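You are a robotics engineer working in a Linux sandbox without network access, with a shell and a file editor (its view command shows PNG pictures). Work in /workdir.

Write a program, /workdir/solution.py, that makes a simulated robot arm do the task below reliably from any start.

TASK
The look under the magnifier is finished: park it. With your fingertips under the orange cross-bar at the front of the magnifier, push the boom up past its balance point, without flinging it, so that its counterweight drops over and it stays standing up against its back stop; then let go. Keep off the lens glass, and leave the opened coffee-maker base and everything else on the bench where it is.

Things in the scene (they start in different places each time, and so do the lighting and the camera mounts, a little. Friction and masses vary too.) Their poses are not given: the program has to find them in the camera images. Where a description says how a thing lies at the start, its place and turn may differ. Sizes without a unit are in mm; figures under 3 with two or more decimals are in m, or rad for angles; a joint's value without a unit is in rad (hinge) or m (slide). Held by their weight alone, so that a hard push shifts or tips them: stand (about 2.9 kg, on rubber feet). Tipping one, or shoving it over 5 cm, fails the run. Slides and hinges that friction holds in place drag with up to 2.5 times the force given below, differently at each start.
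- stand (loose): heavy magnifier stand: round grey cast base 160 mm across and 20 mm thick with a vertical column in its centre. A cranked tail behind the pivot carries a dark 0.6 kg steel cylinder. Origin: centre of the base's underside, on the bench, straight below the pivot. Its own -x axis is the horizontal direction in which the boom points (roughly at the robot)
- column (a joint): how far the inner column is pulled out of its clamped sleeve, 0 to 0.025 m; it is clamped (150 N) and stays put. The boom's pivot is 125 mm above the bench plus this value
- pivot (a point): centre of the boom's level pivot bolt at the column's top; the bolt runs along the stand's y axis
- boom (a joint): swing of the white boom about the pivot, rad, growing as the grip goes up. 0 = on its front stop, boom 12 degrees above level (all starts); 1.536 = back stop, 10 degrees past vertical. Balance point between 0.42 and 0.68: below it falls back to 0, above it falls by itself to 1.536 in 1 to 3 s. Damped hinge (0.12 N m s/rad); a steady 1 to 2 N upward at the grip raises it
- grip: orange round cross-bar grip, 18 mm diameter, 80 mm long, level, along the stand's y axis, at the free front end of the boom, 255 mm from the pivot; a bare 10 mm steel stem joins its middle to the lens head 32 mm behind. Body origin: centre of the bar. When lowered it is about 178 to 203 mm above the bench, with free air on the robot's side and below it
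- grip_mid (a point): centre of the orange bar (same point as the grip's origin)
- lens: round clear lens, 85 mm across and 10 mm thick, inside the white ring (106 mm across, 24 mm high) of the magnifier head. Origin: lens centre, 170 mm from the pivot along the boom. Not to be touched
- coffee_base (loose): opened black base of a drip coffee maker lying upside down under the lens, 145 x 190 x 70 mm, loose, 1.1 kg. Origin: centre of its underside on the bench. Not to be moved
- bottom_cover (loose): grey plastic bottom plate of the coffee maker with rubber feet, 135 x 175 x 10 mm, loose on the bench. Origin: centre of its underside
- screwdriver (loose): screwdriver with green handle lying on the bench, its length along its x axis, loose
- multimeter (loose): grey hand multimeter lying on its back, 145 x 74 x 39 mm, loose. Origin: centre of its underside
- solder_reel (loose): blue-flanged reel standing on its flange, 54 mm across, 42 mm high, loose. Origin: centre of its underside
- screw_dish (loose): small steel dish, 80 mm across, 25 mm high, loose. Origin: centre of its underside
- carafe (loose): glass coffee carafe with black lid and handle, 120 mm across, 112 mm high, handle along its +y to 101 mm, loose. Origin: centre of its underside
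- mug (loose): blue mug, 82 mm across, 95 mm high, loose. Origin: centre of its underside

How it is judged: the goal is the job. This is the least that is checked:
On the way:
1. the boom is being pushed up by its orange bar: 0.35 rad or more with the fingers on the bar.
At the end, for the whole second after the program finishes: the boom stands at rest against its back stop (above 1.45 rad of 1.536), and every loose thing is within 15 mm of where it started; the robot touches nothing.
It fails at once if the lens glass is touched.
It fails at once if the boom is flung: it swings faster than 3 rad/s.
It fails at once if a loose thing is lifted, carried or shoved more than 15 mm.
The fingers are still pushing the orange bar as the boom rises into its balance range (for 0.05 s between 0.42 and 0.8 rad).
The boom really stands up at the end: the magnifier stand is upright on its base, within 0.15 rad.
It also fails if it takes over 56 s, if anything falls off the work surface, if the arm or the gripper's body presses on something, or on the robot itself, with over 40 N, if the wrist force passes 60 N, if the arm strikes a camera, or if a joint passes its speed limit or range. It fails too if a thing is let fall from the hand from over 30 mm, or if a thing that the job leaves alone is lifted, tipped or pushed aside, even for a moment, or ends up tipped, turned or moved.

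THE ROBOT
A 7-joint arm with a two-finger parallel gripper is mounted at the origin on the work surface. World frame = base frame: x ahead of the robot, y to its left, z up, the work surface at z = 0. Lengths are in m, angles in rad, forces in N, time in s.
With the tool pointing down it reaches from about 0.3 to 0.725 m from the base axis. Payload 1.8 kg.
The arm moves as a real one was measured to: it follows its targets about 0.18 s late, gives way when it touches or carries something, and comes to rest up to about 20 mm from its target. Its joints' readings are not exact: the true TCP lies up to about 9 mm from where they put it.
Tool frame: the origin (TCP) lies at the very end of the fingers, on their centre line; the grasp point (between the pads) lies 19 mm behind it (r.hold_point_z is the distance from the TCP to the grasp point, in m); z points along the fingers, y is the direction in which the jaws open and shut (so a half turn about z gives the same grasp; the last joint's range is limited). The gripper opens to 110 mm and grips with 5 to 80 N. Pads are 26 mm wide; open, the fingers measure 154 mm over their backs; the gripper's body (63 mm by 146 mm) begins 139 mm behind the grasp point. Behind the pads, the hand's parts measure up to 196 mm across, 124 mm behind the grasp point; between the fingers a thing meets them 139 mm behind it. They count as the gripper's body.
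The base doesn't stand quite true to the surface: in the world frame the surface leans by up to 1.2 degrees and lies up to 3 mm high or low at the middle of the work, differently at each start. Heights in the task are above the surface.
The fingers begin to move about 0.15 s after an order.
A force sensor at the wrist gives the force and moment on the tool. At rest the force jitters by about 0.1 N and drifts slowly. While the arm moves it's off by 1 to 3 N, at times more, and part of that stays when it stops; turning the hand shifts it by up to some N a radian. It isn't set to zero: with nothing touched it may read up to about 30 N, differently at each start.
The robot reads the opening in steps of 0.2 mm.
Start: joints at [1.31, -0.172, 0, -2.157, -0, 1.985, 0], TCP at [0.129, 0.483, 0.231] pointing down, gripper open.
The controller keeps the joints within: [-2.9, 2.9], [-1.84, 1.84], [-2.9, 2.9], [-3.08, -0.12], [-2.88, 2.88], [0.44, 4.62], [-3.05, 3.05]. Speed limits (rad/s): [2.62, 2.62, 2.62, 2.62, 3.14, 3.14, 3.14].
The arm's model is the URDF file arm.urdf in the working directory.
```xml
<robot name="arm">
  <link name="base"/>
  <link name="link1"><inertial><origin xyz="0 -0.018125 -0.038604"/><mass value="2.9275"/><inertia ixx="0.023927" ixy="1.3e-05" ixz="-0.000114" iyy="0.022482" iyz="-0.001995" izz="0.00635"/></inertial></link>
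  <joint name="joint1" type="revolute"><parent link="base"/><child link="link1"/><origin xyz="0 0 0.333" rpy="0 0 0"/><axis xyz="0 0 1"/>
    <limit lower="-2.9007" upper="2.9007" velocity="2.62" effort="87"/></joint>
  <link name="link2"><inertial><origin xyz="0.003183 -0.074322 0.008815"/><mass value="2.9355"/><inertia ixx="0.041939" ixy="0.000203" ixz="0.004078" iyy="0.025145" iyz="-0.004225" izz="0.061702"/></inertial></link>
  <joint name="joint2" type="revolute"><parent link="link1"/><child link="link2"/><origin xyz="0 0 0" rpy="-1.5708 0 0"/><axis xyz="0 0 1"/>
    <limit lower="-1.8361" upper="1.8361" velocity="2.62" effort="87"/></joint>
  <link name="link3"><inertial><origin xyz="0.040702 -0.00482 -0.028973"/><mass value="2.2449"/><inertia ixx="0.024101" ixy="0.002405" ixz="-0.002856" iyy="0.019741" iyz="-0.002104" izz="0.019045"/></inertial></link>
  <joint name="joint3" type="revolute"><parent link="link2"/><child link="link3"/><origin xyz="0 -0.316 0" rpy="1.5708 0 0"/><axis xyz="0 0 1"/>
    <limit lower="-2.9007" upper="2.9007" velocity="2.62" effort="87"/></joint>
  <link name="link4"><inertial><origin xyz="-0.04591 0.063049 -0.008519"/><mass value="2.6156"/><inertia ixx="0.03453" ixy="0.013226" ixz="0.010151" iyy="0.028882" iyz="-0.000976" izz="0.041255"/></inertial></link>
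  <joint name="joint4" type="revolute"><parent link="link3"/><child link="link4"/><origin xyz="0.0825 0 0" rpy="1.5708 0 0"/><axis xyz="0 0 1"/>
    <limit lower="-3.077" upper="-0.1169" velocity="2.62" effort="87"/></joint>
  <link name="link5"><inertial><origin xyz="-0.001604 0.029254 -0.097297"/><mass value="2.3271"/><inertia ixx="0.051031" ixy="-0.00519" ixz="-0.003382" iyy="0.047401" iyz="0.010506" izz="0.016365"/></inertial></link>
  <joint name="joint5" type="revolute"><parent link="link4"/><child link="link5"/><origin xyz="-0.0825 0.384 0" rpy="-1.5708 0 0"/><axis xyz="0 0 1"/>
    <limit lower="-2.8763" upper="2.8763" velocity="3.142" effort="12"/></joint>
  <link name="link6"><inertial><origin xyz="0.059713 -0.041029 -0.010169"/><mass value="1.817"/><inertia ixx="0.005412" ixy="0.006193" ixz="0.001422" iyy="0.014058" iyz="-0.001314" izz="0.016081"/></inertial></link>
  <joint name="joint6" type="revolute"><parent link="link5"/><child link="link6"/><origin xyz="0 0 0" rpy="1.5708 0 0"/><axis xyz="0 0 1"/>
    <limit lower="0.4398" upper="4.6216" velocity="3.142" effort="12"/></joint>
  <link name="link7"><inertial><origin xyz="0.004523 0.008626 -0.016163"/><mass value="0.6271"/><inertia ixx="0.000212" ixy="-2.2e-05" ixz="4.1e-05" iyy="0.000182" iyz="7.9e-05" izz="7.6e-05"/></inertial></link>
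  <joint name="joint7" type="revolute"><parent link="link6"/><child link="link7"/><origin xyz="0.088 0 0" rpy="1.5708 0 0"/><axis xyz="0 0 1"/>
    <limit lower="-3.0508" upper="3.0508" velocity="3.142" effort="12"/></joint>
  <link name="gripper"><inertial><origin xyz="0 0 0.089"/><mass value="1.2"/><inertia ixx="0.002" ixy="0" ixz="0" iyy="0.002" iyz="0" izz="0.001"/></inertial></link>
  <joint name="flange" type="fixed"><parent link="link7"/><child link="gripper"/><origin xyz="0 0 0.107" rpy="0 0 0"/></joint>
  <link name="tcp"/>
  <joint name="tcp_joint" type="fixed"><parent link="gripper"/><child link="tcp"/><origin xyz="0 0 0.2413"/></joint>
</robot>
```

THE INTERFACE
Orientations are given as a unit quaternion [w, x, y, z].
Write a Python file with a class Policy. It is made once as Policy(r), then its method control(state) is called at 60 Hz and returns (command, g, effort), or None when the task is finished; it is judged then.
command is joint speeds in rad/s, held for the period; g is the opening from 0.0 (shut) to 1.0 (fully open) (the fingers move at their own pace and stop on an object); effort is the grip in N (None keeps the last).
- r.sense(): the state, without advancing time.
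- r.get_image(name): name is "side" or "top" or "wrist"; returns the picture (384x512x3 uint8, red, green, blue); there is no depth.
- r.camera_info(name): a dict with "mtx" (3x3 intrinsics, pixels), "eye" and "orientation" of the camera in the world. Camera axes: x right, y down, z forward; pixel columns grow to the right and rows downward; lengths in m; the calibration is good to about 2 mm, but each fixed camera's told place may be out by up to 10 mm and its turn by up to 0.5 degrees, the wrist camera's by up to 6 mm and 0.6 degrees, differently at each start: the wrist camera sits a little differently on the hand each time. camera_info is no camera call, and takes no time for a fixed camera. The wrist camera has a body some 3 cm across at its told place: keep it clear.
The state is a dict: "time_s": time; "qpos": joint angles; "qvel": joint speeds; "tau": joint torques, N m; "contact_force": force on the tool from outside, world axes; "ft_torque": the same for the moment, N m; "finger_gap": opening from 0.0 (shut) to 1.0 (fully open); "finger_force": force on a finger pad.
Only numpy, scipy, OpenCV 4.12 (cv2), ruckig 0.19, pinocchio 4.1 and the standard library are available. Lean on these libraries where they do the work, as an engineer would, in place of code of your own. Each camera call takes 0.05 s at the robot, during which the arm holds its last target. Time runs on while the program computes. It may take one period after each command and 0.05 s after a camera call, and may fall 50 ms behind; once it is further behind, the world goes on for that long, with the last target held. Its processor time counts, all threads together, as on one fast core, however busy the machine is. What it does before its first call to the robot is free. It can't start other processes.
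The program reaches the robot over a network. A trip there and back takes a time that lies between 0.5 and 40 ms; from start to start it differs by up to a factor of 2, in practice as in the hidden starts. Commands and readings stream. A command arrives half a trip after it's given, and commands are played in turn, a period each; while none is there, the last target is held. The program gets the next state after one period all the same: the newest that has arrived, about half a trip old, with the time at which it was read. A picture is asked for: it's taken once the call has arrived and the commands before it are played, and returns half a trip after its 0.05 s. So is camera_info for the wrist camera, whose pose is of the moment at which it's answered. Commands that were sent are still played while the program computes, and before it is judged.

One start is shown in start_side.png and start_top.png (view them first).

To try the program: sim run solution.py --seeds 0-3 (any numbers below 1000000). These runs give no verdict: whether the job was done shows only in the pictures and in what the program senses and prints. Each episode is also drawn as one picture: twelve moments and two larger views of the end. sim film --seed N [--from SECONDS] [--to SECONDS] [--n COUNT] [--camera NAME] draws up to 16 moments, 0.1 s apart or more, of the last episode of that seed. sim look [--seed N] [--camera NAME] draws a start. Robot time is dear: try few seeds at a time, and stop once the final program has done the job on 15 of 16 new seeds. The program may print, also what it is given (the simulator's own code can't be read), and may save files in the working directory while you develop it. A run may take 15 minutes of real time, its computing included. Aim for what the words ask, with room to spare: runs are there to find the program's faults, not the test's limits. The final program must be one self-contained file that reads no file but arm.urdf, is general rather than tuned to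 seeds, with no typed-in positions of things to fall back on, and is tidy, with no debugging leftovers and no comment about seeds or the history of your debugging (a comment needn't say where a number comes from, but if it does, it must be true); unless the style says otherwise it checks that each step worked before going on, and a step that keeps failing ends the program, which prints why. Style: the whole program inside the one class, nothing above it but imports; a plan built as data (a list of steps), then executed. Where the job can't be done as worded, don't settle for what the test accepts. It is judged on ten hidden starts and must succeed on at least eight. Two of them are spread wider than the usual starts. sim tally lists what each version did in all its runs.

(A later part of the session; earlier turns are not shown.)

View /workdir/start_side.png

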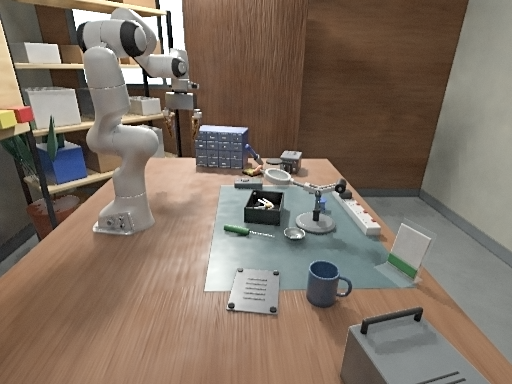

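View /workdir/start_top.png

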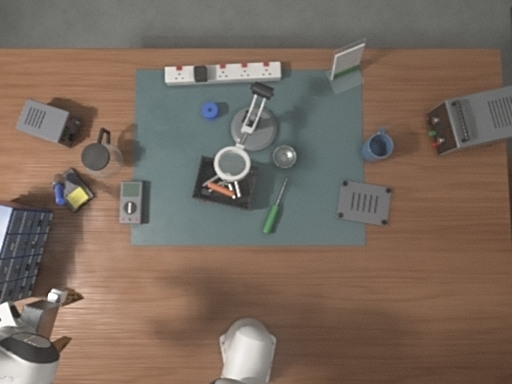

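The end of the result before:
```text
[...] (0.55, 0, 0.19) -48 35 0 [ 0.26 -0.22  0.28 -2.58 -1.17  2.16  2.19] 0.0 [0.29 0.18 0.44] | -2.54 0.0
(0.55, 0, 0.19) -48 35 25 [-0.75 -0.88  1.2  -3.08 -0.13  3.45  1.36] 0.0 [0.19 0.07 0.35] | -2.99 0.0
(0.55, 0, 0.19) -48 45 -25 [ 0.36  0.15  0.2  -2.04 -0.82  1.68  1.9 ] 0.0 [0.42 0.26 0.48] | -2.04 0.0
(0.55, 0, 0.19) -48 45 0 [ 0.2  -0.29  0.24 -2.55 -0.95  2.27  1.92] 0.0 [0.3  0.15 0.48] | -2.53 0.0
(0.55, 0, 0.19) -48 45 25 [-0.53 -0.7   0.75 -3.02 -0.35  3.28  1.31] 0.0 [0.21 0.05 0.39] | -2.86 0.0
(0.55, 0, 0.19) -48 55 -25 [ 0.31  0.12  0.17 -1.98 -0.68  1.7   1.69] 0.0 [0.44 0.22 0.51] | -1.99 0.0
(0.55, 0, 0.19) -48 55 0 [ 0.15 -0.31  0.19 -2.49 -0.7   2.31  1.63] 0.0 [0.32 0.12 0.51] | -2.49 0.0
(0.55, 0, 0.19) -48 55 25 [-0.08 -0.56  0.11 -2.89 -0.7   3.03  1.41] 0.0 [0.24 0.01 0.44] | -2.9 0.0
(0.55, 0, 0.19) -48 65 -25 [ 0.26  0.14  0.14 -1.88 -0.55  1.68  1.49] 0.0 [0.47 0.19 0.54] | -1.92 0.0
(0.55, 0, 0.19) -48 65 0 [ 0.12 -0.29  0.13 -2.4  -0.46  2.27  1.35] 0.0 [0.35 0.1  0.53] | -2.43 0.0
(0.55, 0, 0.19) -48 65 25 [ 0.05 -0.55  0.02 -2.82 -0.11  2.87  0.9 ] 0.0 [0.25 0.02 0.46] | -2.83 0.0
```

```bash
cd /workdir; cat > solution.py <<'E'
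from collections import deque
from itertools import product

import cv2
import numpy as np
import pinocchio as pin
from scipy.interpolate import CubicSpline
from scipy.optimize import least_squares
from scipy.spatial.transform import Rotation


class Policy:
    """Parks the magnifier by lifting its cross-bar on the upper faces of the fingertips."""

    # Magnifier (m, rad).
    BOOM = 0.255
    REST_ELEVATION = np.radians(12)
    BACK_STOP = 1.536
    BAR_RADIUS, BAR_LENGTH, BAR_HEIGHT = 0.009, 0.080, 0.190
    BAR_TO_LENS, RING_INNER, RING_OUTER = 0.085, 0.0425, 0.053

    # Robot.
    DT, LAG = 1 / 60, 0.2
    Q_MIN = np.array([-2.9, -1.84, -2.9, -3.08, -2.88, 0.44, -3.05])
    Q_MAX = np.array([2.9, 1.84, 2.9, -0.12, 2.88, 4.62, 3.05])
    Q_MARGIN = 0.2
    HALF_PAD = 0.013
    UP = np.array([0.0, 0.0, 1.0])

    # The push.
    OPENING = 0.06
    OVERLAP = 0.022
    STANDOFF = 0.045
    CLEARANCE = 0.014
    TRIAL_SWING, FINAL_SWING = 0.15, 0.92
    FINAL_SLOPE = np.radians(68)
    FORCE_LIMIT = 14.0

    def __init__(self, r):
        self.model = pin.buildModelFromUrdf("arm.urdf")
        self.data = self.model.createData()
        self.tcp = self.model.getFrameId("tcp")
        self.r = r
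        self.state = r.sense()
        self.q_ref = np.array(self.state["qpos"])
        self.past_refs = deque([self.q_ref], maxlen=round(self.LAG / self.DT))
        self.opening = 1.0
        self.bar = self.yaw = self.slope = self.skew = None
        self.runner = self.execute()

    def control(self, state):
        self.state = state
        speeds = next(self.runner, None)
        return None if speeds is None else (speeds, self.opening, 10.0)

    def execute(self):
        self.find_from_top()
        here = self.fk(self.q_ref)
        yield from self.move([pin.SE3(here.rotation, here.translation + 0.1 * self.UP)])
        yield from self.follow([self.q_ref, self.ik(self.overhead_pose(), self.q_ref)], 3.0)
        yield from self.settle()
        self.picture("wrist")
        self.choose_attitude()
        self.opening = self.OPENING
        yield from self.move([self.hand_pose(0, -0.07, 0.02)])
        yield from self.settle()
        self.picture("wrist")

    # Geometry

    def fk(self, q):
        pin.framesForwardKinematics(self.model, self.data, np.asarray(q))
        return self.data.oMf[self.tcp].copy()

    def ik(self, pose, q):
        """Joints for a tool pose, the spare freedom spent on an upright posture; None if out of reach."""
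        x, y, _ = pose.translation
        posture = np.array([np.arctan2(y, x), -0.4, 0, -2.3, 0, 2.2, 0])
        weights = 0.002 * np.array([1, 1, 1.5, 1, 0.7, 0.5, 0.3])
        for _ in range(40):
            error = pin.log6(self.fk(q).actInv(pose)).vector
            jacobian = pin.computeFrameJacobian(self.model, self.data, q, self.tcp, pin.LOCAL)
            step = np.linalg.solve(jacobian.T @ jacobian + np.diag(weights ** 2),
                                   jacobian.T @ error + weights ** 2 * (posture - q))
            size = np.abs(step).max()
            q = q + step * min(1.0, 0.3 / max(size, 1e-9))
            if size < 1e-4:
                break
        return q if np.linalg.norm(error) < 1e-3 else None

    def joint_path(self, poses, q, margin):
        """Joint knots along straight lines through the poses; None if a limit comes within the margin."""
        knots, start = [q], self.fk(q)
        for end in poses:
            shift = end.translation - start.translation
            turn = pin.log3(start.rotation.T @ end.rotation)
            count = int(max(np.linalg.norm(shift) / 0.015, np.linalg.norm(turn) / 0.1)) + 1
            for s in np.arange(1, count + 1) / count:
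                q = self.ik(pin.SE3(start.rotation @ pin.exp3(s * turn), start.translation + s * shift), q)
                if (q is None or np.minimum(q - self.Q_MIN, self.Q_MAX - q).min() < margin
                        or np.abs(q - knots[-1]).max() > 0.4):
                    return None
                knots.append(q)
            start = end
        return knots

    @staticmethod
    def heading(yaw):
        return np.array([np.cos(yaw), np.sin(yaw), 0.0])

    def bar_at(self, swing):
        """Centre of the bar with the boom swung up from its front stop."""
        rest, now = self.REST_ELEVATION, self.REST_ELEVATION + swing
        return self.bar + self.BOOM * ((np.cos(rest) - np.cos(now)) * self.heading(self.yaw)
                                       + (np.sin(now) - np.sin(rest)) * self.UP)

    def overhead_pose(self):
        ahead = self.heading(self.yaw)
        return pin.SE3(np.column_stack([ahead, np.cross(ahead, self.UP), -self.UP]),
                       self.bar - 0.04 * ahead + 0.11 * self.UP)

    def hand_pose(self, swing, overlap, clearance):
        """Tool pose with the fingers' upper faces in a sloping plane that runs under the bar."""
        slope = self.slope + (self.FINAL_SLOPE - self.slope) * swing / self.FINAL_SWING
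        ahead = self.heading(self.yaw)
        inward = np.cos(slope) * ahead - np.sin(slope) * self.UP
        normal = np.sin(slope) * ahead + np.cos(slope) * self.UP
        axes = np.column_stack([normal, np.cross(inward, normal), inward]) @ pin.rpy.rotate("x", self.skew)
        below = self.BAR_RADIUS + self.HALF_PAD + clearance
        return pin.SE3(axes, self.bar_at(swing) - below * normal + overlap / np.cos(self.skew) * axes[:, 2])

    def arc(self, start, end):
        return [self.hand_pose(s, self.OVERLAP, 0) for s in np.linspace(start, end, int((end - start) / 0.04) + 2)]

    def choose_attitude(self):
        options = sorted(product(range(45, 61, 5), range(-50, 51, 5)), key=lambda o: 2 * o[0] + abs(o[1]))
        for option in options:
            self.slope, self.skew = np.radians(option)
            stroke = [self.hand_pose(0, -self.STANDOFF, self.CLEARANCE),
                      self.hand_pose(0, self.OVERLAP, self.CLEARANCE), *self.arc(0, self.FINAL_SWING)]
            if self.joint_path(stroke, self.q_ref, self.Q_MARGIN):
                return True
        return False

    # Motion

    def track(self, q_ref):
        """Joint speeds that advance the reference and work off the arm's standing error."""
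        error = self.past_refs[0] - self.state["qpos"]
        speeds = (q_ref - self.q_ref) / self.DT + np.clip(1.5 * error, -0.06, 0.06)
        self.q_ref = q_ref
        self.past_refs.append(q_ref)
        return speeds

    def follow(self, knots, duration):
        spline = CubicSpline(np.linspace(0, 1, len(knots)), knots)
        for t in np.linspace(0, 1, int(duration / self.DT))[1:]:
            yield self.track(spline(t ** 3 * (10 - 15 * t + 6 * t * t)))

    def move(self, poses):
        knots = self.joint_path(poses, self.q_ref, 0.05)
        yield from self.follow(knots, max(1.2, np.abs(np.diff(knots, axis=0)).sum(0).max() / 0.5))

    def settle(self):
        for _ in range(90):
            yield self.track(self.q_ref)

    # Vision

    def picture(self, name):
        image, info = self.r.get_image(name), self.r.camera_info(name)
        axes = Rotation.from_quat(np.roll(info["orientation"], -1)).as_matrix()
        return image, np.asarray(info["mtx"]) @ np.column_stack([axes.T, -axes.T @ info["eye"]])

    def find_from_top(self):
        """Matches the white ring with the orange bar beside it, in a plan view at the bar's height."""
        image, camera = self.picture("top")
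        cell, corner, size = 0.003, np.array([0.15, -0.6]), (260, 400)
        to_world = np.array([[cell, 0, corner[0]], [0, cell, corner[1]], [0, 0, self.BAR_HEIGHT], [0, 0, 1]])
        plan = cv2.warpPerspective(image, camera @ to_world, size, flags=cv2.INTER_LINEAR | cv2.WARP_INVERSE_MAP)
        plan = plan.astype(np.float32)
        white = plan.min(axis=2)
        orange = np.maximum(plan[..., 0] - plan[..., 1:].max(axis=2), 0)
        y, x = cell * np.mgrid[-38:39, -38:39]

        def contrast(channel, inside, around):
            around = around & ~inside
            kernel = inside / inside.sum() - around / around.sum()
            return np.maximum(cv2.filter2D(channel, -1, kernel.astype(np.float32)), 0)

        radius = np.hypot(x, y)
        ring = contrast(white, (radius > self.RING_INNER) & (radius < self.RING_OUTER),
                        (radius > self.RING_INNER - 0.01) & (radius < self.RING_OUTER + 0.01))
        reach = self.BAR_TO_LENS * np.cos(self.REST_ELEVATION)
        matches = []
        for yaw in np.radians(np.arange(-90, 91, 3)):
            across = np.abs(x * np.cos(yaw) + y * np.sin(yaw) + reach) - self.BAR_RADIUS
            along = np.abs(y * np.cos(yaw) - x * np.sin(yaw)) - self.BAR_LENGTH / 2
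            outside = np.maximum(across, along)
            _, score, _, place = cv2.minMaxLoc(ring * contrast(orange, outside < 0, outside < 0.009))
            matches.append((score, yaw, place))
        score, self.yaw, place = max(matches)
        self.bar = (to_world @ [*place, 1])[:3] - reach * self.heading(self.yaw)
        self.score = score
E
cat > dev/wrap.py <<'E'


import pickle as _pk
_Base = Policy
class _R:
    def __init__(s, r): s.r = r; s.shots = []; s.hold_point_z = r.hold_point_z
    def sense(s): return s.r.sense()
    def get_image(s, n):
        s.im = s.r.get_image(n); return s.im
    def camera_info(s, n):
        i = s.r.camera_info(n); s.shots.append((n, s.im, i, s.r.sense())); return i
class Policy(_Base):
    def __init__(s, r):
        s.log = []; super().__init__(_R(r))
    def control(s, st):
        o = super().control(st)
        s.log.append((st["time_s"], np.array(st["qpos"]), s.q_ref.copy(), np.array(st["contact_force"]), None if o is None else o[0], np.array(st["qvel"])))
        if o is None:
            import os, time
            n = len([f for f in os.listdir("dev/runs")])
            name = f"dev/runs/{n:03d}_{abs(hash(s.log[0][3].tobytes()))%1000}.pk"
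            _pk.dump(dict(shots=s.r.shots, log=s.log, bar=s.bar, yaw=s.yaw, slope=s.slope, skew=s.skew), open(name, "wb"))
            print(name, s.bar.round(4), np.degrees([s.yaw, s.slope or 0, s.skew or 0]).round(1))
        return o
E
mkdir -p dev/runs
cat > dev/off.py <<'E'
import sys,time;sys.path.insert(0,'.')
import cv2,numpy as np
from solution import Policy
np.set_printoptions(precision=3,suppress=True,linewidth=170)
class R:
    def sense(s): return dict(qpos=np.array([1.31,-.1696,0,-2.1573,0,1.9851,0]),time_s=0,contact_force=np.zeros(3))
    def get_image(s,n): return s.im
    def camera_info(s,n): return dict(mtx=np.array([[392.5572,0,258.7383],[0,392.5572,191.4924],[0,0,1]]),eye=np.array([0.3835,-0.0501,1.348]),orientation=np.array([0.0348,-0.7026,0.7101,-0.0284]))
if __name__=='__main__':
  for i in range(8,56):
    r=R();r.im=cv2.imread(f'pics/look_{i}.png')[...,::-1].copy();p=Policy(r);t=time.process_time();p.find_from_top();t1=time.process_time()
    p.q_ref=p.ik(p.overhead_pose(),p.q_ref);ok=p.choose_attitude()
    print(i-8,p.bar,round(p.score),np.degrees([p.yaw,p.slope,p.skew]),ok,round(t1-t,2),round(time.process_time()-t1,2),p.joint_path([p.hand_pose(0,.02,0.01)],p.q_ref,0)[-1])
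E
python3 dev/off.py
```

```text
0 [0.466 0.091 0.19 ] 3272 [-39.  45.   0.] True 0.33 0.01 [ 0.435 -0.322  0.172 -2.721 -1.07   2.327  2.086]
1 [ 0.435 -0.048  0.19 ] 2965 [21. 45. 20.] True 0.33 0.02 [-0.416 -0.386 -0.215 -2.797  1.029  2.212 -1.867]
2 [ 0.458 -0.023  0.19 ] 2833 [-54.  45.   0.] True 0.33 0.0 [ 0.209 -0.36   0.185 -2.754 -1.034  2.304  2.093]
3 [0.5   0.038 0.19 ] 3374 [-18.  45. -15.] True 0.34 0.02 [ 0.257 -0.329  0.147 -2.752 -1.248  2.445  1.832]
4 [ 0.46  -0.005  0.19 ] 2842 [ -3.  45. -35.] True 0.35 0.05 [ 0.272 -0.368  0.204 -2.848 -1.293  2.263  1.786]
5 [0.538 0.109 0.19 ] 3376 [-39.  45.   0.] True 0.34 0.0 [ 0.421 -0.11   0.12  -2.506 -1.132  2.333  2.075]
6 [ 0.457 -0.036  0.19 ] 1797 [ -6.  45. -40.] True 0.34 0.06 [ 0.247 -0.287  0.217 -2.798 -1.268  2.152  1.818]
7 [0.411 0.2   0.19 ] 3349 [-12.  45.  -5.] True 0.34 0.01 [ 0.672 -0.449  0.181 -2.842 -1.099  2.408  1.945]
8 [0.454 0.041 0.19 ] 3003 [  3.  45. -40.] True 0.33 0.06 [ 0.421 -0.286  0.22  -2.797 -1.252  2.14   1.82 ]
9 [ 0.454 -0.041  0.19 ] 2734 [ -3.  45. -40.] True 0.33 0.06 [ 0.219 -0.344  0.214 -2.854 -1.323  2.21   1.803]
10 [0.521 0.051 0.19 ] 2785 [-33.  45.   0.] True 0.33 0.0 [ 0.241 -0.287  0.117 -2.705 -1.281  2.539  2.003]
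11 [0.472 0.139 0.19 ] 2861 [-39.  45.   0.] True 0.33 0.0 [ 0.55  -0.212  0.161 -2.606 -1.033  2.245  2.132]
12 [0.361 0.244 0.19 ] 3403 [ -3.  45. -10.] True 0.33 0.01 [ 0.873 -0.446  0.207 -2.833 -1.009  2.29   1.929]
13 [0.478 0.079 0.19 ] 2456 [-15.  45. -15.] True 0.33 0.01 [ 0.368 -0.363  0.164 -2.781 -1.193  2.405  1.84 ]
14 [ 0.455 -0.215  0.19 ] 3417 [18. 45.  0.] True 0.34 0.01 [-0.625 -0.31  -0.143 -2.721  1.19   2.452 -2.032]
15 [0.401 0.2   0.19 ] 2915 [-18.  45.   0.] True 0.33 0.0 [ 0.686 -0.479  0.187 -2.865 -1.081  2.413  2.016]
16 [ 0.442 -0.138  0.19 ] 3142 [ 6. 45. 15.] True 0.33 0.02 [-0.512 -0.444 -0.178 -2.852  1.169  2.418 -1.819]
17 [ 0.46  -0.068  0.19 ] 2877 [-3. 45. 35.] True 0.33 0.05 [-0.442 -0.315 -0.205 -2.797  1.254  2.215 -1.802]
18 [0.451 0.027 0.19 ] 3031 [ -6.  45. -30.] True 0.33 0.03 [ 0.343 -0.395  0.208 -2.848 -1.206  2.269  1.787]
19 [0.386 0.239 0.19 ] 2665 [-18.  45.   0.] True 0.33 0.0 [ 0.808 -0.393  0.188 -2.785 -1.039  2.325  2.077]
20 [ 0.44  -0.083  0.19 ] 2990 [18. 45. 15.] True 0.33 0.02 [-0.447 -0.43  -0.2   -2.831  1.072  2.315 -1.862]
21 [0.464 0.24  0.19 ] 2187 [-33.  45.   0.] True 0.33 0.0 [ 0.755 -0.078  0.137 -2.456 -1.005  2.173  2.156]
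22 [ 0.464 -0.202  0.19 ] 3252 [ 9. 45.  5.] True 0.33 0.01 [-0.561 -0.341 -0.132 -2.757  1.255  2.522 -1.923]
23 [0.514 0.074 0.19 ] 3079 [-27.  45.   0.] True 0.33 0.01 [ 0.259 -0.327  0.108 -2.747 -1.335  2.604  1.981]
24 [ 0.444 -0.043  0.19 ] 2882 [-12.  45. -35.] True 0.33 0.04 [ 0.225 -0.356  0.223 -2.833 -1.199  2.189  1.803]
25 [ 0.423 -0.166  0.19 ] 2092 [-12.  45.  30.] True 0.33 0.04 [-0.655 -0.389 -0.207 -2.842  1.21   2.269 -1.788]
26 [ 0.476 -0.058  0.19 ] 2753 [24. 45. 10.] True 0.34 0.01 [-0.324 -0.379 -0.165 -2.787  1.159  2.415 -1.889]
27 [ 0.487 -0.113  0.19 ] 2664 [-15.  45. -30.] True 0.52 0.09 [-0.035 -0.332  0.15  -2.798 -1.426  2.416  1.772]
28 [0.46  0.101 0.19 ] 2710 [-27.  45.  -5.] True 0.36 0.01 [ 0.434 -0.386  0.173 -2.786 -1.109  2.39   1.967]
29 [0.457 0.044 0.19 ] 3392 [-27.  45. -10.] True 0.34 0.01 [ 0.323 -0.429  0.184 -2.828 -1.103  2.38   1.892]
30 [ 0.43  -0.093  0.19 ] 3071 [-6. 45. 35.] True 0.35 0.05 [-0.539 -0.376 -0.227 -2.851  1.192  2.191 -1.8  ]
31 [ 0.44  -0.029  0.19 ] 3092 [-24.  45. -25.] True 0.35 0.03 [ 0.244 -0.377  0.217 -2.807 -1.078  2.207  1.832]
32 [0.469 0.148 0.19 ] 2783 [ -3.  45. -15.] True 0.36 0.01 [ 0.478 -0.377  0.149 -2.798 -1.262  2.476  1.816]
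33 [ 0.464 -0.035  0.19 ] 3626 [ -9.  45. -35.] True 0.36 0.05 [ 0.217 -0.323  0.204 -2.806 -1.265  2.226  1.799]
34 [0.452 0.124 0.19 ] 2505 [ -9.  45. -15.] True 0.36 0.01 [ 0.482 -0.414  0.176 -2.825 -1.166  2.4    1.833]
35 [ 0.468 -0.027  0.19 ] 2493 [21. 45. 15.] True 0.35 0.02 [-0.271 -0.413 -0.176 -2.824  1.168  2.402 -1.832]
36 [0.446 0.061 0.19 ] 3231 [ -9.  45. -25.] True 0.34 0.03 [ 0.418 -0.397  0.207 -2.828 -1.137  2.268  1.807]
37 [0.422 0.009 0.19 ] 2347 [33. 45. 15.] True 0.34 0.02 [-0.286 -0.469 -0.222 -2.858  0.988  2.248 -1.882]
38 [ 0.439 -0.189  0.19 ] 2103 [-6. 45. 20.] True 0.34 0.02 [-0.617 -0.384 -0.17  -2.811  1.229  2.399 -1.799]
39 [0.435 0.089 0.19 ] 3117 [-12.  45. -20.] True 0.34 0.02 [ 0.484 -0.418  0.208 -2.831 -1.079  2.274  1.834]
40 [0.52  0.119 0.19 ] 2514 [-42.  45.   0.] True 0.34 0.0 [ 0.473 -0.108  0.132 -2.498 -1.072  2.26   2.112]
41 [ 0.511 -0.053  0.19 ] 2460 [27. 45.  0.] True 0.34 0.01 [-0.201 -0.36  -0.101 -2.78   1.37   2.647 -1.965]
42 [0.46  0.027 0.19 ] 2700 [ -6.  45. -30.] True 0.34 0.03 [ 0.333 -0.368  0.2   -2.824 -1.225  2.274  1.79 ]
43 [ 0.449 -0.218  0.19 ] 2429 [18. 45.  0.] True 0.34 0.0 [-0.641 -0.317 -0.147 -2.726  1.176  2.44  -2.036]
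44 [0.435 0.084 0.19 ] 3228 [21. 45. 30.] True 0.34 0.04 [-0.106 -0.414 -0.217 -2.863  1.178  2.254 -1.787]
45 [0.46  0.014 0.19 ] 1991 [15. 45. 25.] True 0.36 0.04 [-0.218 -0.412 -0.193 -2.846  1.207  2.335 -1.784]
46 [0.456 0.136 0.19 ] 2903 [ 12.  45. -35.] True 0.34 0.05 [ 0.572 -0.294  0.195 -2.779 -1.285  2.231  1.8  ]
47 [0.476 0.13  0.19 ] 3382 [-36.  45.   0.] True 0.33 0.0 [ 0.507 -0.256  0.16  -2.657 -1.079  2.312  2.097]
```

```bash
cd /workdir; cat solution.py dev/wrap.py > dev/d.py; sim run dev/d.py --seeds 4; sim run dev/d.py --seeds 2; ls dev/runs
cat > dev/show.py <<'E'
import sys,glob,pickle,cv2,numpy as np
rows=[]
for a in sys.argv[1:]:
    d=pickle.load(open(glob.glob(f'dev/runs/{int(a):03d}_*')[0],'rb'))
    rows.append([s[1][...,::-1] for s in d['shots'][1:]])
n=max(map(len,rows))
m=np.vstack([np.hstack(r+[r[0]*0]*(n-len(r))) for r in rows]);f=min(1.7,2000/m.shape[1],2000/m.shape[0])
cv2.imwrite('dev/m.png',cv2.resize(m,None,fx=f,fy=f,interpolation=cv2.INTER_CUBIC if f>1 else cv2.INTER_AREA))
E
python3 dev/show.py 0 1
```

View /workdir/dev/m.png

```text
seed 4: ran (12.39 s, 0.44 s of it while the program computed)
  peaks (forces smoothed over 0.04 s; joint_speed as a share of its limit): {'wrist_N': 1.11, 'joint_speed': 0.34}
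  printed:
    dev/runs/000_808.pk [0.4569 0.015  0.19  ] [  0.  45. -40.]
seed 4 drawn, picture: /workdir/pics/film_2_4.png
1 run
seed 2: ran (11.09 s, 0.37 s of it while the program computed)
  peaks (forces smoothed over 0.04 s; joint_speed as a share of its limit): {'wrist_N': 1.11, 'joint_speed': 0.33}
  printed:
    dev/runs/001_804.pk [ 0.4577 -0.0224  0.19  ] [-51.  45.   0.]
seed 2 drawn, picture: /workdir/pics/film_3_2.png
1 run
000_808.pk
001_804.pk
```

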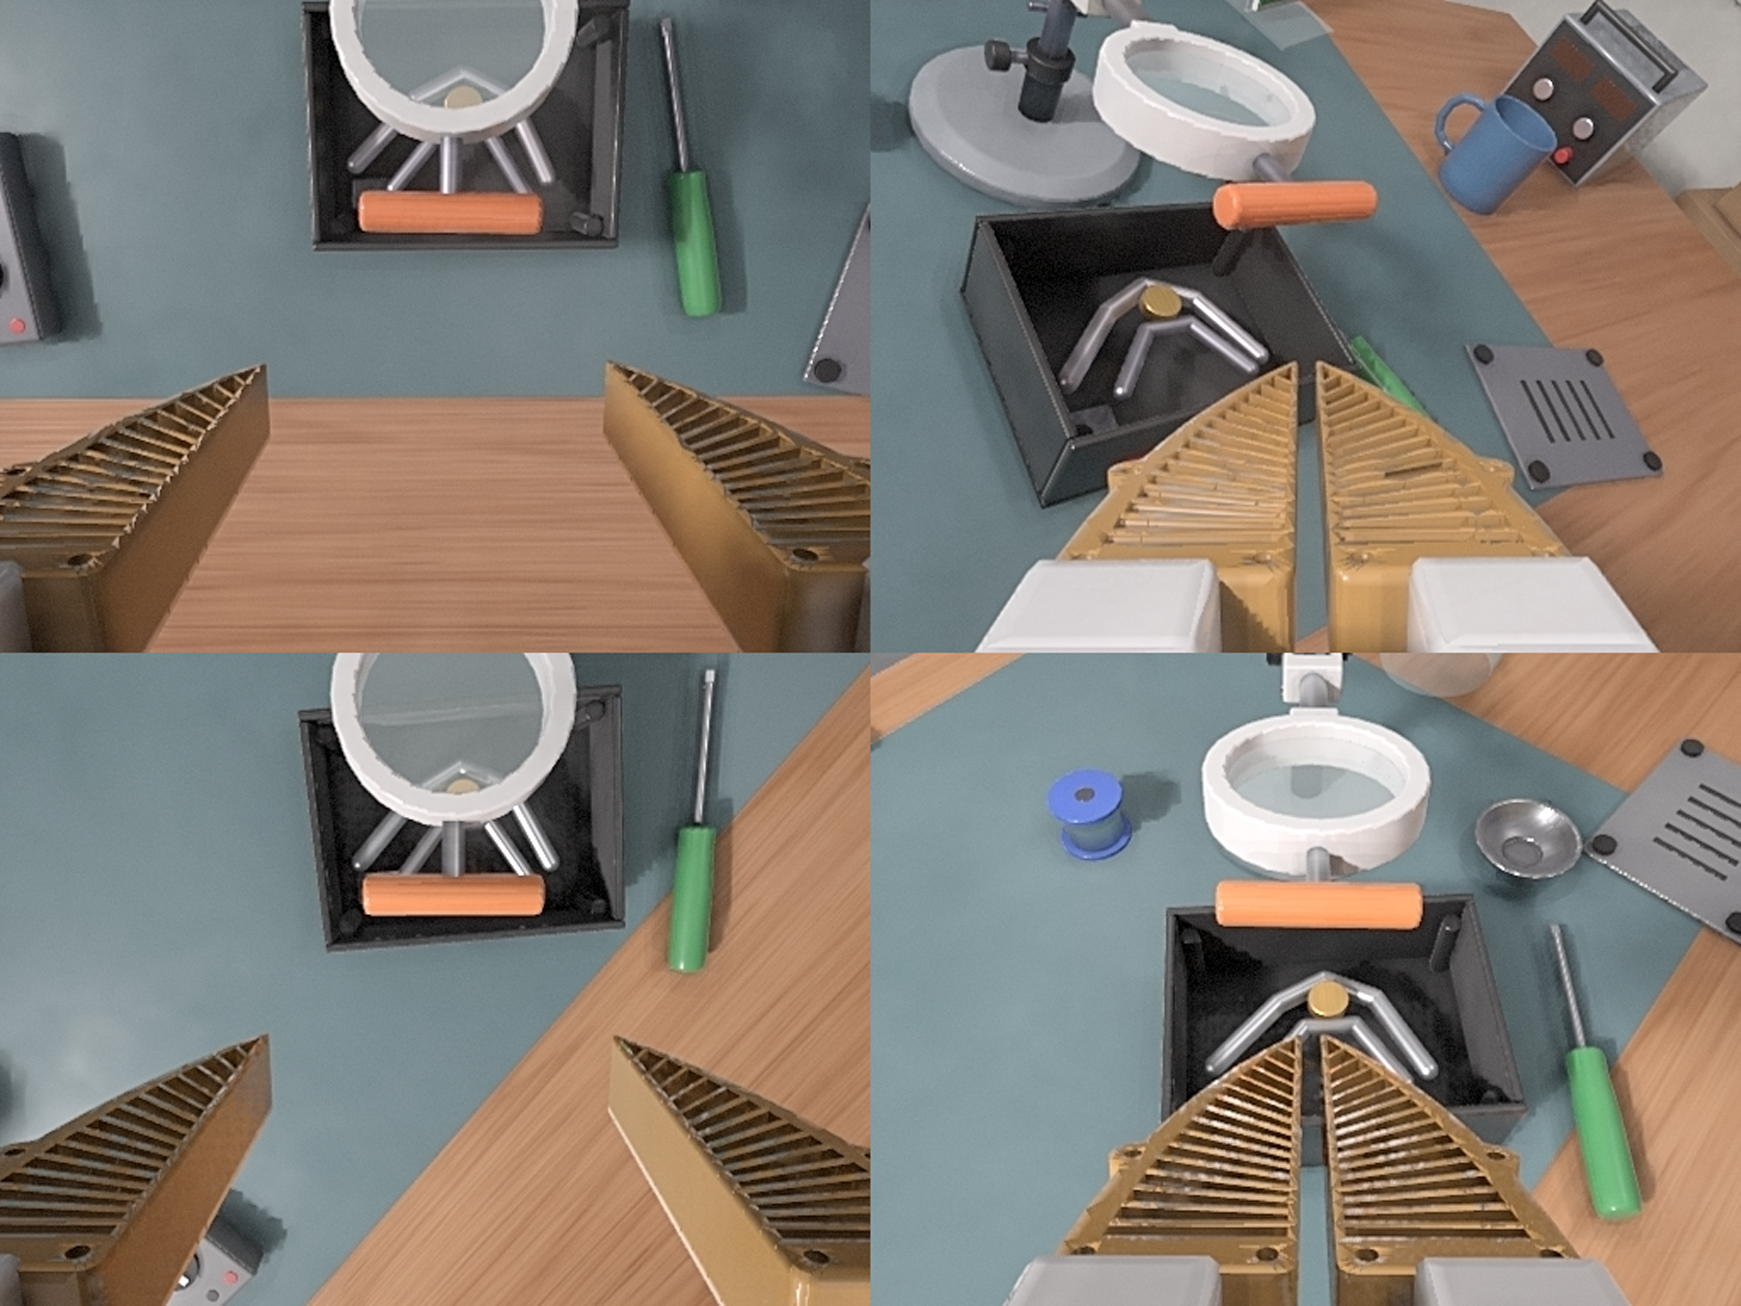

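```bash
cd /workdir; cat > dev/an.py <<'E'
import sys,glob,pickle;sys.path.insert(0,'.');sys.path.insert(0,'dev')
from off import *
import pinocchio as pin
from scipy.spatial.transform import Rotation as Ro
p=Policy(R())
def load(a): return pickle.load(open(glob.glob(f'dev/runs/{int(a):03d}_*')[0],'rb'))
if __name__=='__main__':
 for a in sys.argv[1:]:
  d=load(a)
  for n,im,i,st in d['shots'][1:]:
    if n!='wrist':continue
    T=p.fk(st['qpos']).inverse()*pin.SE3(Ro.from_quat(np.roll(i['orientation'],-1)).as_matrix(),i['eye']);print(T.translation*1e3,np.degrees(pin.rpy.matrixToRpy(T.rotation)),i['mtx'].ravel()[[0,2,5]],st['finger_gap'])
  L=d['log']
  for k in range(12,len(L),20):
    t,q,qr,f=L[k][:4];print(f'{t:.2f}',((p.fk(q).translation-p.fk(L[k-12][2]).translation)*1e3).round(1),((q-L[k-12][2])*1e3).round(0),(f-L[0][3]).round(1))
E
python3 dev/an.py 0 1
python3 - <<'E'
import sys;sys.path.insert(0,'dev')
from an import *
rows=[]
for a in (0,1):
  r=[]
  for s in load(a)['shots'][1:]:
    im=s[1].astype(np.float32);R_,G,B=im.transpose(2,0,1)
    r.append(np.clip((R_-G)/(R_+20)*500,0,255));r.append(np.clip((G-B)/(R_+20)*500,0,255))
  rows.append(np.hstack(r))
cv2.imwrite('dev/m.png',np.vstack(rows))
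for a,k,pts in((0,1,[(265,125),(250,300),(130,300),(400,280)]),(0,2,[(255,120),(450,150),(220,280)]),(1,1,[(265,140),(300,300),(130,300),(400,300)]),(1,2,[(265,145),(450,300),(220,280)])):
  im=load(a)['shots'][k][1];print([im[y-2:y+3,x-2:x+3].mean((0,1)).round() for x,y in pts])
print(load(1)['shots'][1][1][126:160,250].T)
E
```

View /workdir/dev/m.png

```text
[  78.671   -0.682 -220.554] [-13.638  -0.016  90.026] [425.623 253.256 195.146] 1.0004524886877828
[  78.67    -0.689 -220.559] [-13.637  -0.019  90.028] [425.623 253.256 195.146] 0.05972850678733031
0.58 [-0.  0. -0.] [ 0. -0.  0. -0.  0.  0.  0.] [ 0.1 -0.1  0. ]
0.92 [ 0.7  2.6 -8.7] [ -0.   8.   0. -14.  -0.  27.   0.] [ 1.3  0.9 -1.9]
1.25 [ 0.6  2.4 -5. ] [ -0.   2.   0. -12.  -0.  20.   0.] [ 0.8  0.5 -0.3]
1.58 [0.1 0.4 2.9] [ -0. -11.   0.  -7.  -0.   8.   0.] [ 0.1 -0.4  0.4]
1.92 [-1.1 -1.   2.6] [  2. -11.  -0.  -6.   0.   2.  -0.] [ 0.1  0.1 -0.1]
2.25 [-1.5  1.1  2.4] [ 4. -0. -0.  5. -0. -3. -1.] [-1.1 -0.3  0. ]
2.58 [3.1 4.8 0.7] [  2.  25.  -3.  29.  -0. -11.  -5.] [-0.5  0.2  0.1]
2.92 [ 4.6  1.4 -1. ] [  0.  33.  -6.  35.  -0. -22. -11.] [0.7 3.6 1.5]
3.25 [-0.3 -4.2  1.2] [  1.  18.  -8.  25.  -0. -32. -15.] [ 1.7  2.1 -1.1]
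3.58 [-2.4 -2.6  0.1] [  4.   7.  -8.  10.  -0. -18. -10.] [1.9 2.7 1.2]
3.92 [-3.  -0.7 -0.8] [ 7. -1. -8. -1. -0. -7. -3.] [-1.1  0.7 -1.5]
4.25 [-3.1  0.6 -0.7] [ 9. -7. -7. -7. -0. -2.  3.] [-0.   0.1 -1.8]
4.58 [-2.4  1.7 -0.5] [ 5. -8. -1. -8. -0.  1.  8.] [ 0.2  1.6 -0.4]
4.92 [-1.9  2.1 -0.4] [ 3. -8.  2. -8. -0.  2.  9.] [0.5 1.6 0.1]
5.25 [-1.7  1.2 -0.4] [ 1. -8.  2. -8. -0.  2.  9.] [ 0.5  1.5 -0.1]
5.58 [-1.6  0.8 -0.4] [ 0. -8.  2. -8. -0.  3.  9.] [0.4 1.6 0.2]
5.92 [-1.6  0.7 -0.4] [-0. -8.  2. -8. -0.  3.  9.] [ 0.3  1.4 -0.1]
6.42 [-1.6  0.6 -0.4] [-0. -8.  2. -8. -0.  3.  9.] [ 0.4  1.4 -0. ]
6.75 [0.7 0.4 1. ] [-4.  1.  1.  3.  6. -1. -1.] [0.  1.1 0.4]
7.08 [ 6.  -1.6 -0.1] [-21.  28.   8.  25.  13.  -5. -23.] [ 0.6  0.8 -0.5]
7.42 [ 4.5 -0.2  0. ] [-13.  26.   8.  23.   7.  -7. -13.] [ 0.6  1.7 -0.3]
7.75 [ 0.9  0.2 -0.3] [-5. 12.  4. 10.  3. -5. -5.] [ 0.8  1.  -0.1]
8.08 [-2.1 -1.  -1.8] [-1. -4.  1. -6.  2. -1. -2.] [-0.   0.4 -1.3]
8.42 [-1.9 -0.2 -0.7] [ -1. -34.  -2. -27.   5.  22.  -8.] [-1.8  1.4 -0.9]
8.75 [-1.5  0.4 -1.6] [ -4. -50.  -5. -38.   5.  40. -11.] [ 0.3  1.8 -1.6]
9.08 [-1.8 -0.8 -2.6] [ -2. -38.  -3. -31.   1.  32.  -1.] [0.3 1.1 0. ]
9.42 [ 0.8  2.  -1.6] [-2. -9. -2. -7. -1. 17.  4.] [ 0.3  1.9 -1.1]
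9.75 [ 1.5  2.1 -1.7] [-2.  7. -2.  4. -2.  6.  7.] [ 0.7  1.2 -0.6]
10.08 [ 1.2  1.3 -0.8] [-1.  7. -1.  5. -2.  1.  7.] [ 0.4  1.4 -1.1]
10.42 [ 1.   1.1 -0.5] [-0.  7. -0.  5. -2. -0.  7.] [ 0.3  1.4 -1. ]
10.75 [ 0.9  1.  -0.4] [-0.  7. -0.  5. -2. -1.  7.] [ 0.4  1.3 -1. ]
[  78.676   -0.68  -220.55 ] [-13.638  -0.018  90.037] [425.623 253.256 195.146] 1.0004524886877828
[  78.687   -0.69  -220.554] [-13.637  -0.017  90.03 ] [425.623 253.256 195.146] 0.05972850678733031
0.62 [ 0. -0.  0.] [-0. -0. -0.  0. -0. -0. -0.] [ 0.   0.  -0.1]
0.96 [ 0.7  2.5 -9.3] [  0.   9.  -0. -16.   0.  29.  -0.] [-0.2  0.1 -0.1]
1.29 [ 0.7  2.4 -6.4] [  0.   3.  -0. -14.   0.  23.  -0.] [ 1.  -1.9  0.2]
1.62 [0.1 0.3 3.4] [ -0. -11.  -0.  -6.  -0.   6.   0.] [ 0.3 -0.4  0.1]
1.96 [-1.1 -1.   3.5] [  2. -11.  -0.  -4.  -0.  -0.  -1.] [-0.6  0.  -0.1]
2.29 [-2.2  1.2  2.9] [ 6. -1. -1.  6. -0. -4. -7.] [ 0.3  0.5 -1.1]
2.62 [1.3 4.4 1.5] [  5.  20.  -3.  26.  -0. -12. -12.] [-0.7 -0.2  0.1]
2.96 [ 3.2  2.2 -1.4] [  5.  35.  -7.  37.  -1. -24. -17.] [-0.6 -0.7  0.6]
3.29 [-0.3 -3.2  0.8] [  4.  21.  -9.  28.  -2. -33. -17.] [ 1.  -2.  -1.4]
3.62 [-1.7 -3.   0.1] [  7.   8. -10.  11.  -2. -18. -11.] [-0.9 -2.9  0.1]
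3.96 [-2.6 -2.4 -0.8] [  8.  -1. -12.  -1.  -3.  -7.  -2.] [ 0.6 -0.1  0.2]
4.29 [-3.2 -1.4 -0.7] [ 4. -7. -5. -7. -3. -2.  8.] [-0.2 -0.  -0.3]
4.62 [-2.6 -0.3 -0.6] [-0. -8.  2. -8. -3.  0. 15.] [-0.8 -0.6  0.4]
4.96 [-2.   0.4 -0.5] [-1. -8.  5. -8. -3.  2. 17.] [-0.7 -0.1 -0.1]
5.29 [-1.8  0.4 -0.4] [-1. -8.  5. -8. -3.  2. 17.] [-0.6 -0.1  0. ]
5.62 [-1.7  0.5 -0.4] [-1. -8.  5. -8. -3.  3. 17.] [-0.6 -0.1  0.2]
5.96 [-1.7  0.3 -0.4] [-1. -8.  5. -8. -3.  3. 17.] [-0.8 -0.   0.2]
6.36 [-1.6  0.  -0.4] [-2. -8.  5. -8. -3.  3. 12.] [-0.7 -0.1 -0. ]
6.69 [3.6 0.5 1.7] [-13.  13.   1.  16.  17.  -4. -12.] [-0.4 -0.4 -0.5]
7.03 [ 7.9  0.3 -0.2] [-21.  41.   4.  39.  24. -10. -34.] [0.2 0.3 0.1]
7.36 [ 2.1  2.8 -0.5] [ -7.  23.   5.  23.  15. -11. -17.] [-1.2  0.8  1.1]
7.69 [-4.6 -0.4 -3.2] [ -1. -12.   1. -13.  11.   2. -11.] [-1.2 -0.1 -0.9]
8.03 [-4.9 -0.9 -1.4] [ -1. -45.  -2. -37.   8.  26. -11.] [-1.5 -0.   0.2]
8.36 [-1.8  1.5 -4.6] [ -4. -31.  -4. -34.  -1.  40.  -0.] [-1.2  0.  -0.4]
8.69 [-0.7  0.6 -3.5] [ -4. -19.  -3. -23.  -3.  29.   3.] [-0.6 -0.4 -0.4]
9.03 [ 0.4  0.3 -1. ] [ -2.  -9.  -1. -10.  -3.  14.   3.] [-0.9 -0.3 -0.3]
9.36 [ 0.6  0.2 -0.5] [-1. -2. -1. -4. -3.  6.  3.] [-0.7 -0.1 -0.1]
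9.69 [ 0.6  0.  -0.1] [-0. -0. -0. -1. -3.  3.  3.] [-0.8 -0.3 -0.2]
[array([220., 133.,  98.]), array([171., 128., 101.]), array([121.,  85.,  56.]), array([179., 133.,  84.])]
[array([213., 124.,  86.]), array([152., 109.,  85.]), array([193., 155., 116.])]
[array([222., 141.,  97.]), array([189., 143., 109.]), array([139.,  99.,  64.]), array([192., 154., 109.])]
[array([254., 178., 122.]), array([112.,  94.,  70.]), array([152., 125.,  97.])]
[[ 28  28  33  67 140 173 162 171 180 169 185 203 216 225 223 218 228 240 245 247 250 250 251 250 250 248 252 228 117  22  14  21  22  25]
 [ 26  23  22  47 108 130 108 111 115 102 115 130 139 146 142 136 145 155 159 160 162 162 161 160 163 165 181 173  80   1   4  18  21  24]
 [ 26  21  18  39  94 110  83  81  82  66  77  90  98 103  98  91  98 107 111 111 112 111 110 109 113 120 142 144  61   0   0  16  20  24]]
[ WARN:0@0.251] global loadsave.cpp:1063 imwrite_ Unsupported depth image for selected encoder is fallbacked to CV_8U.
```

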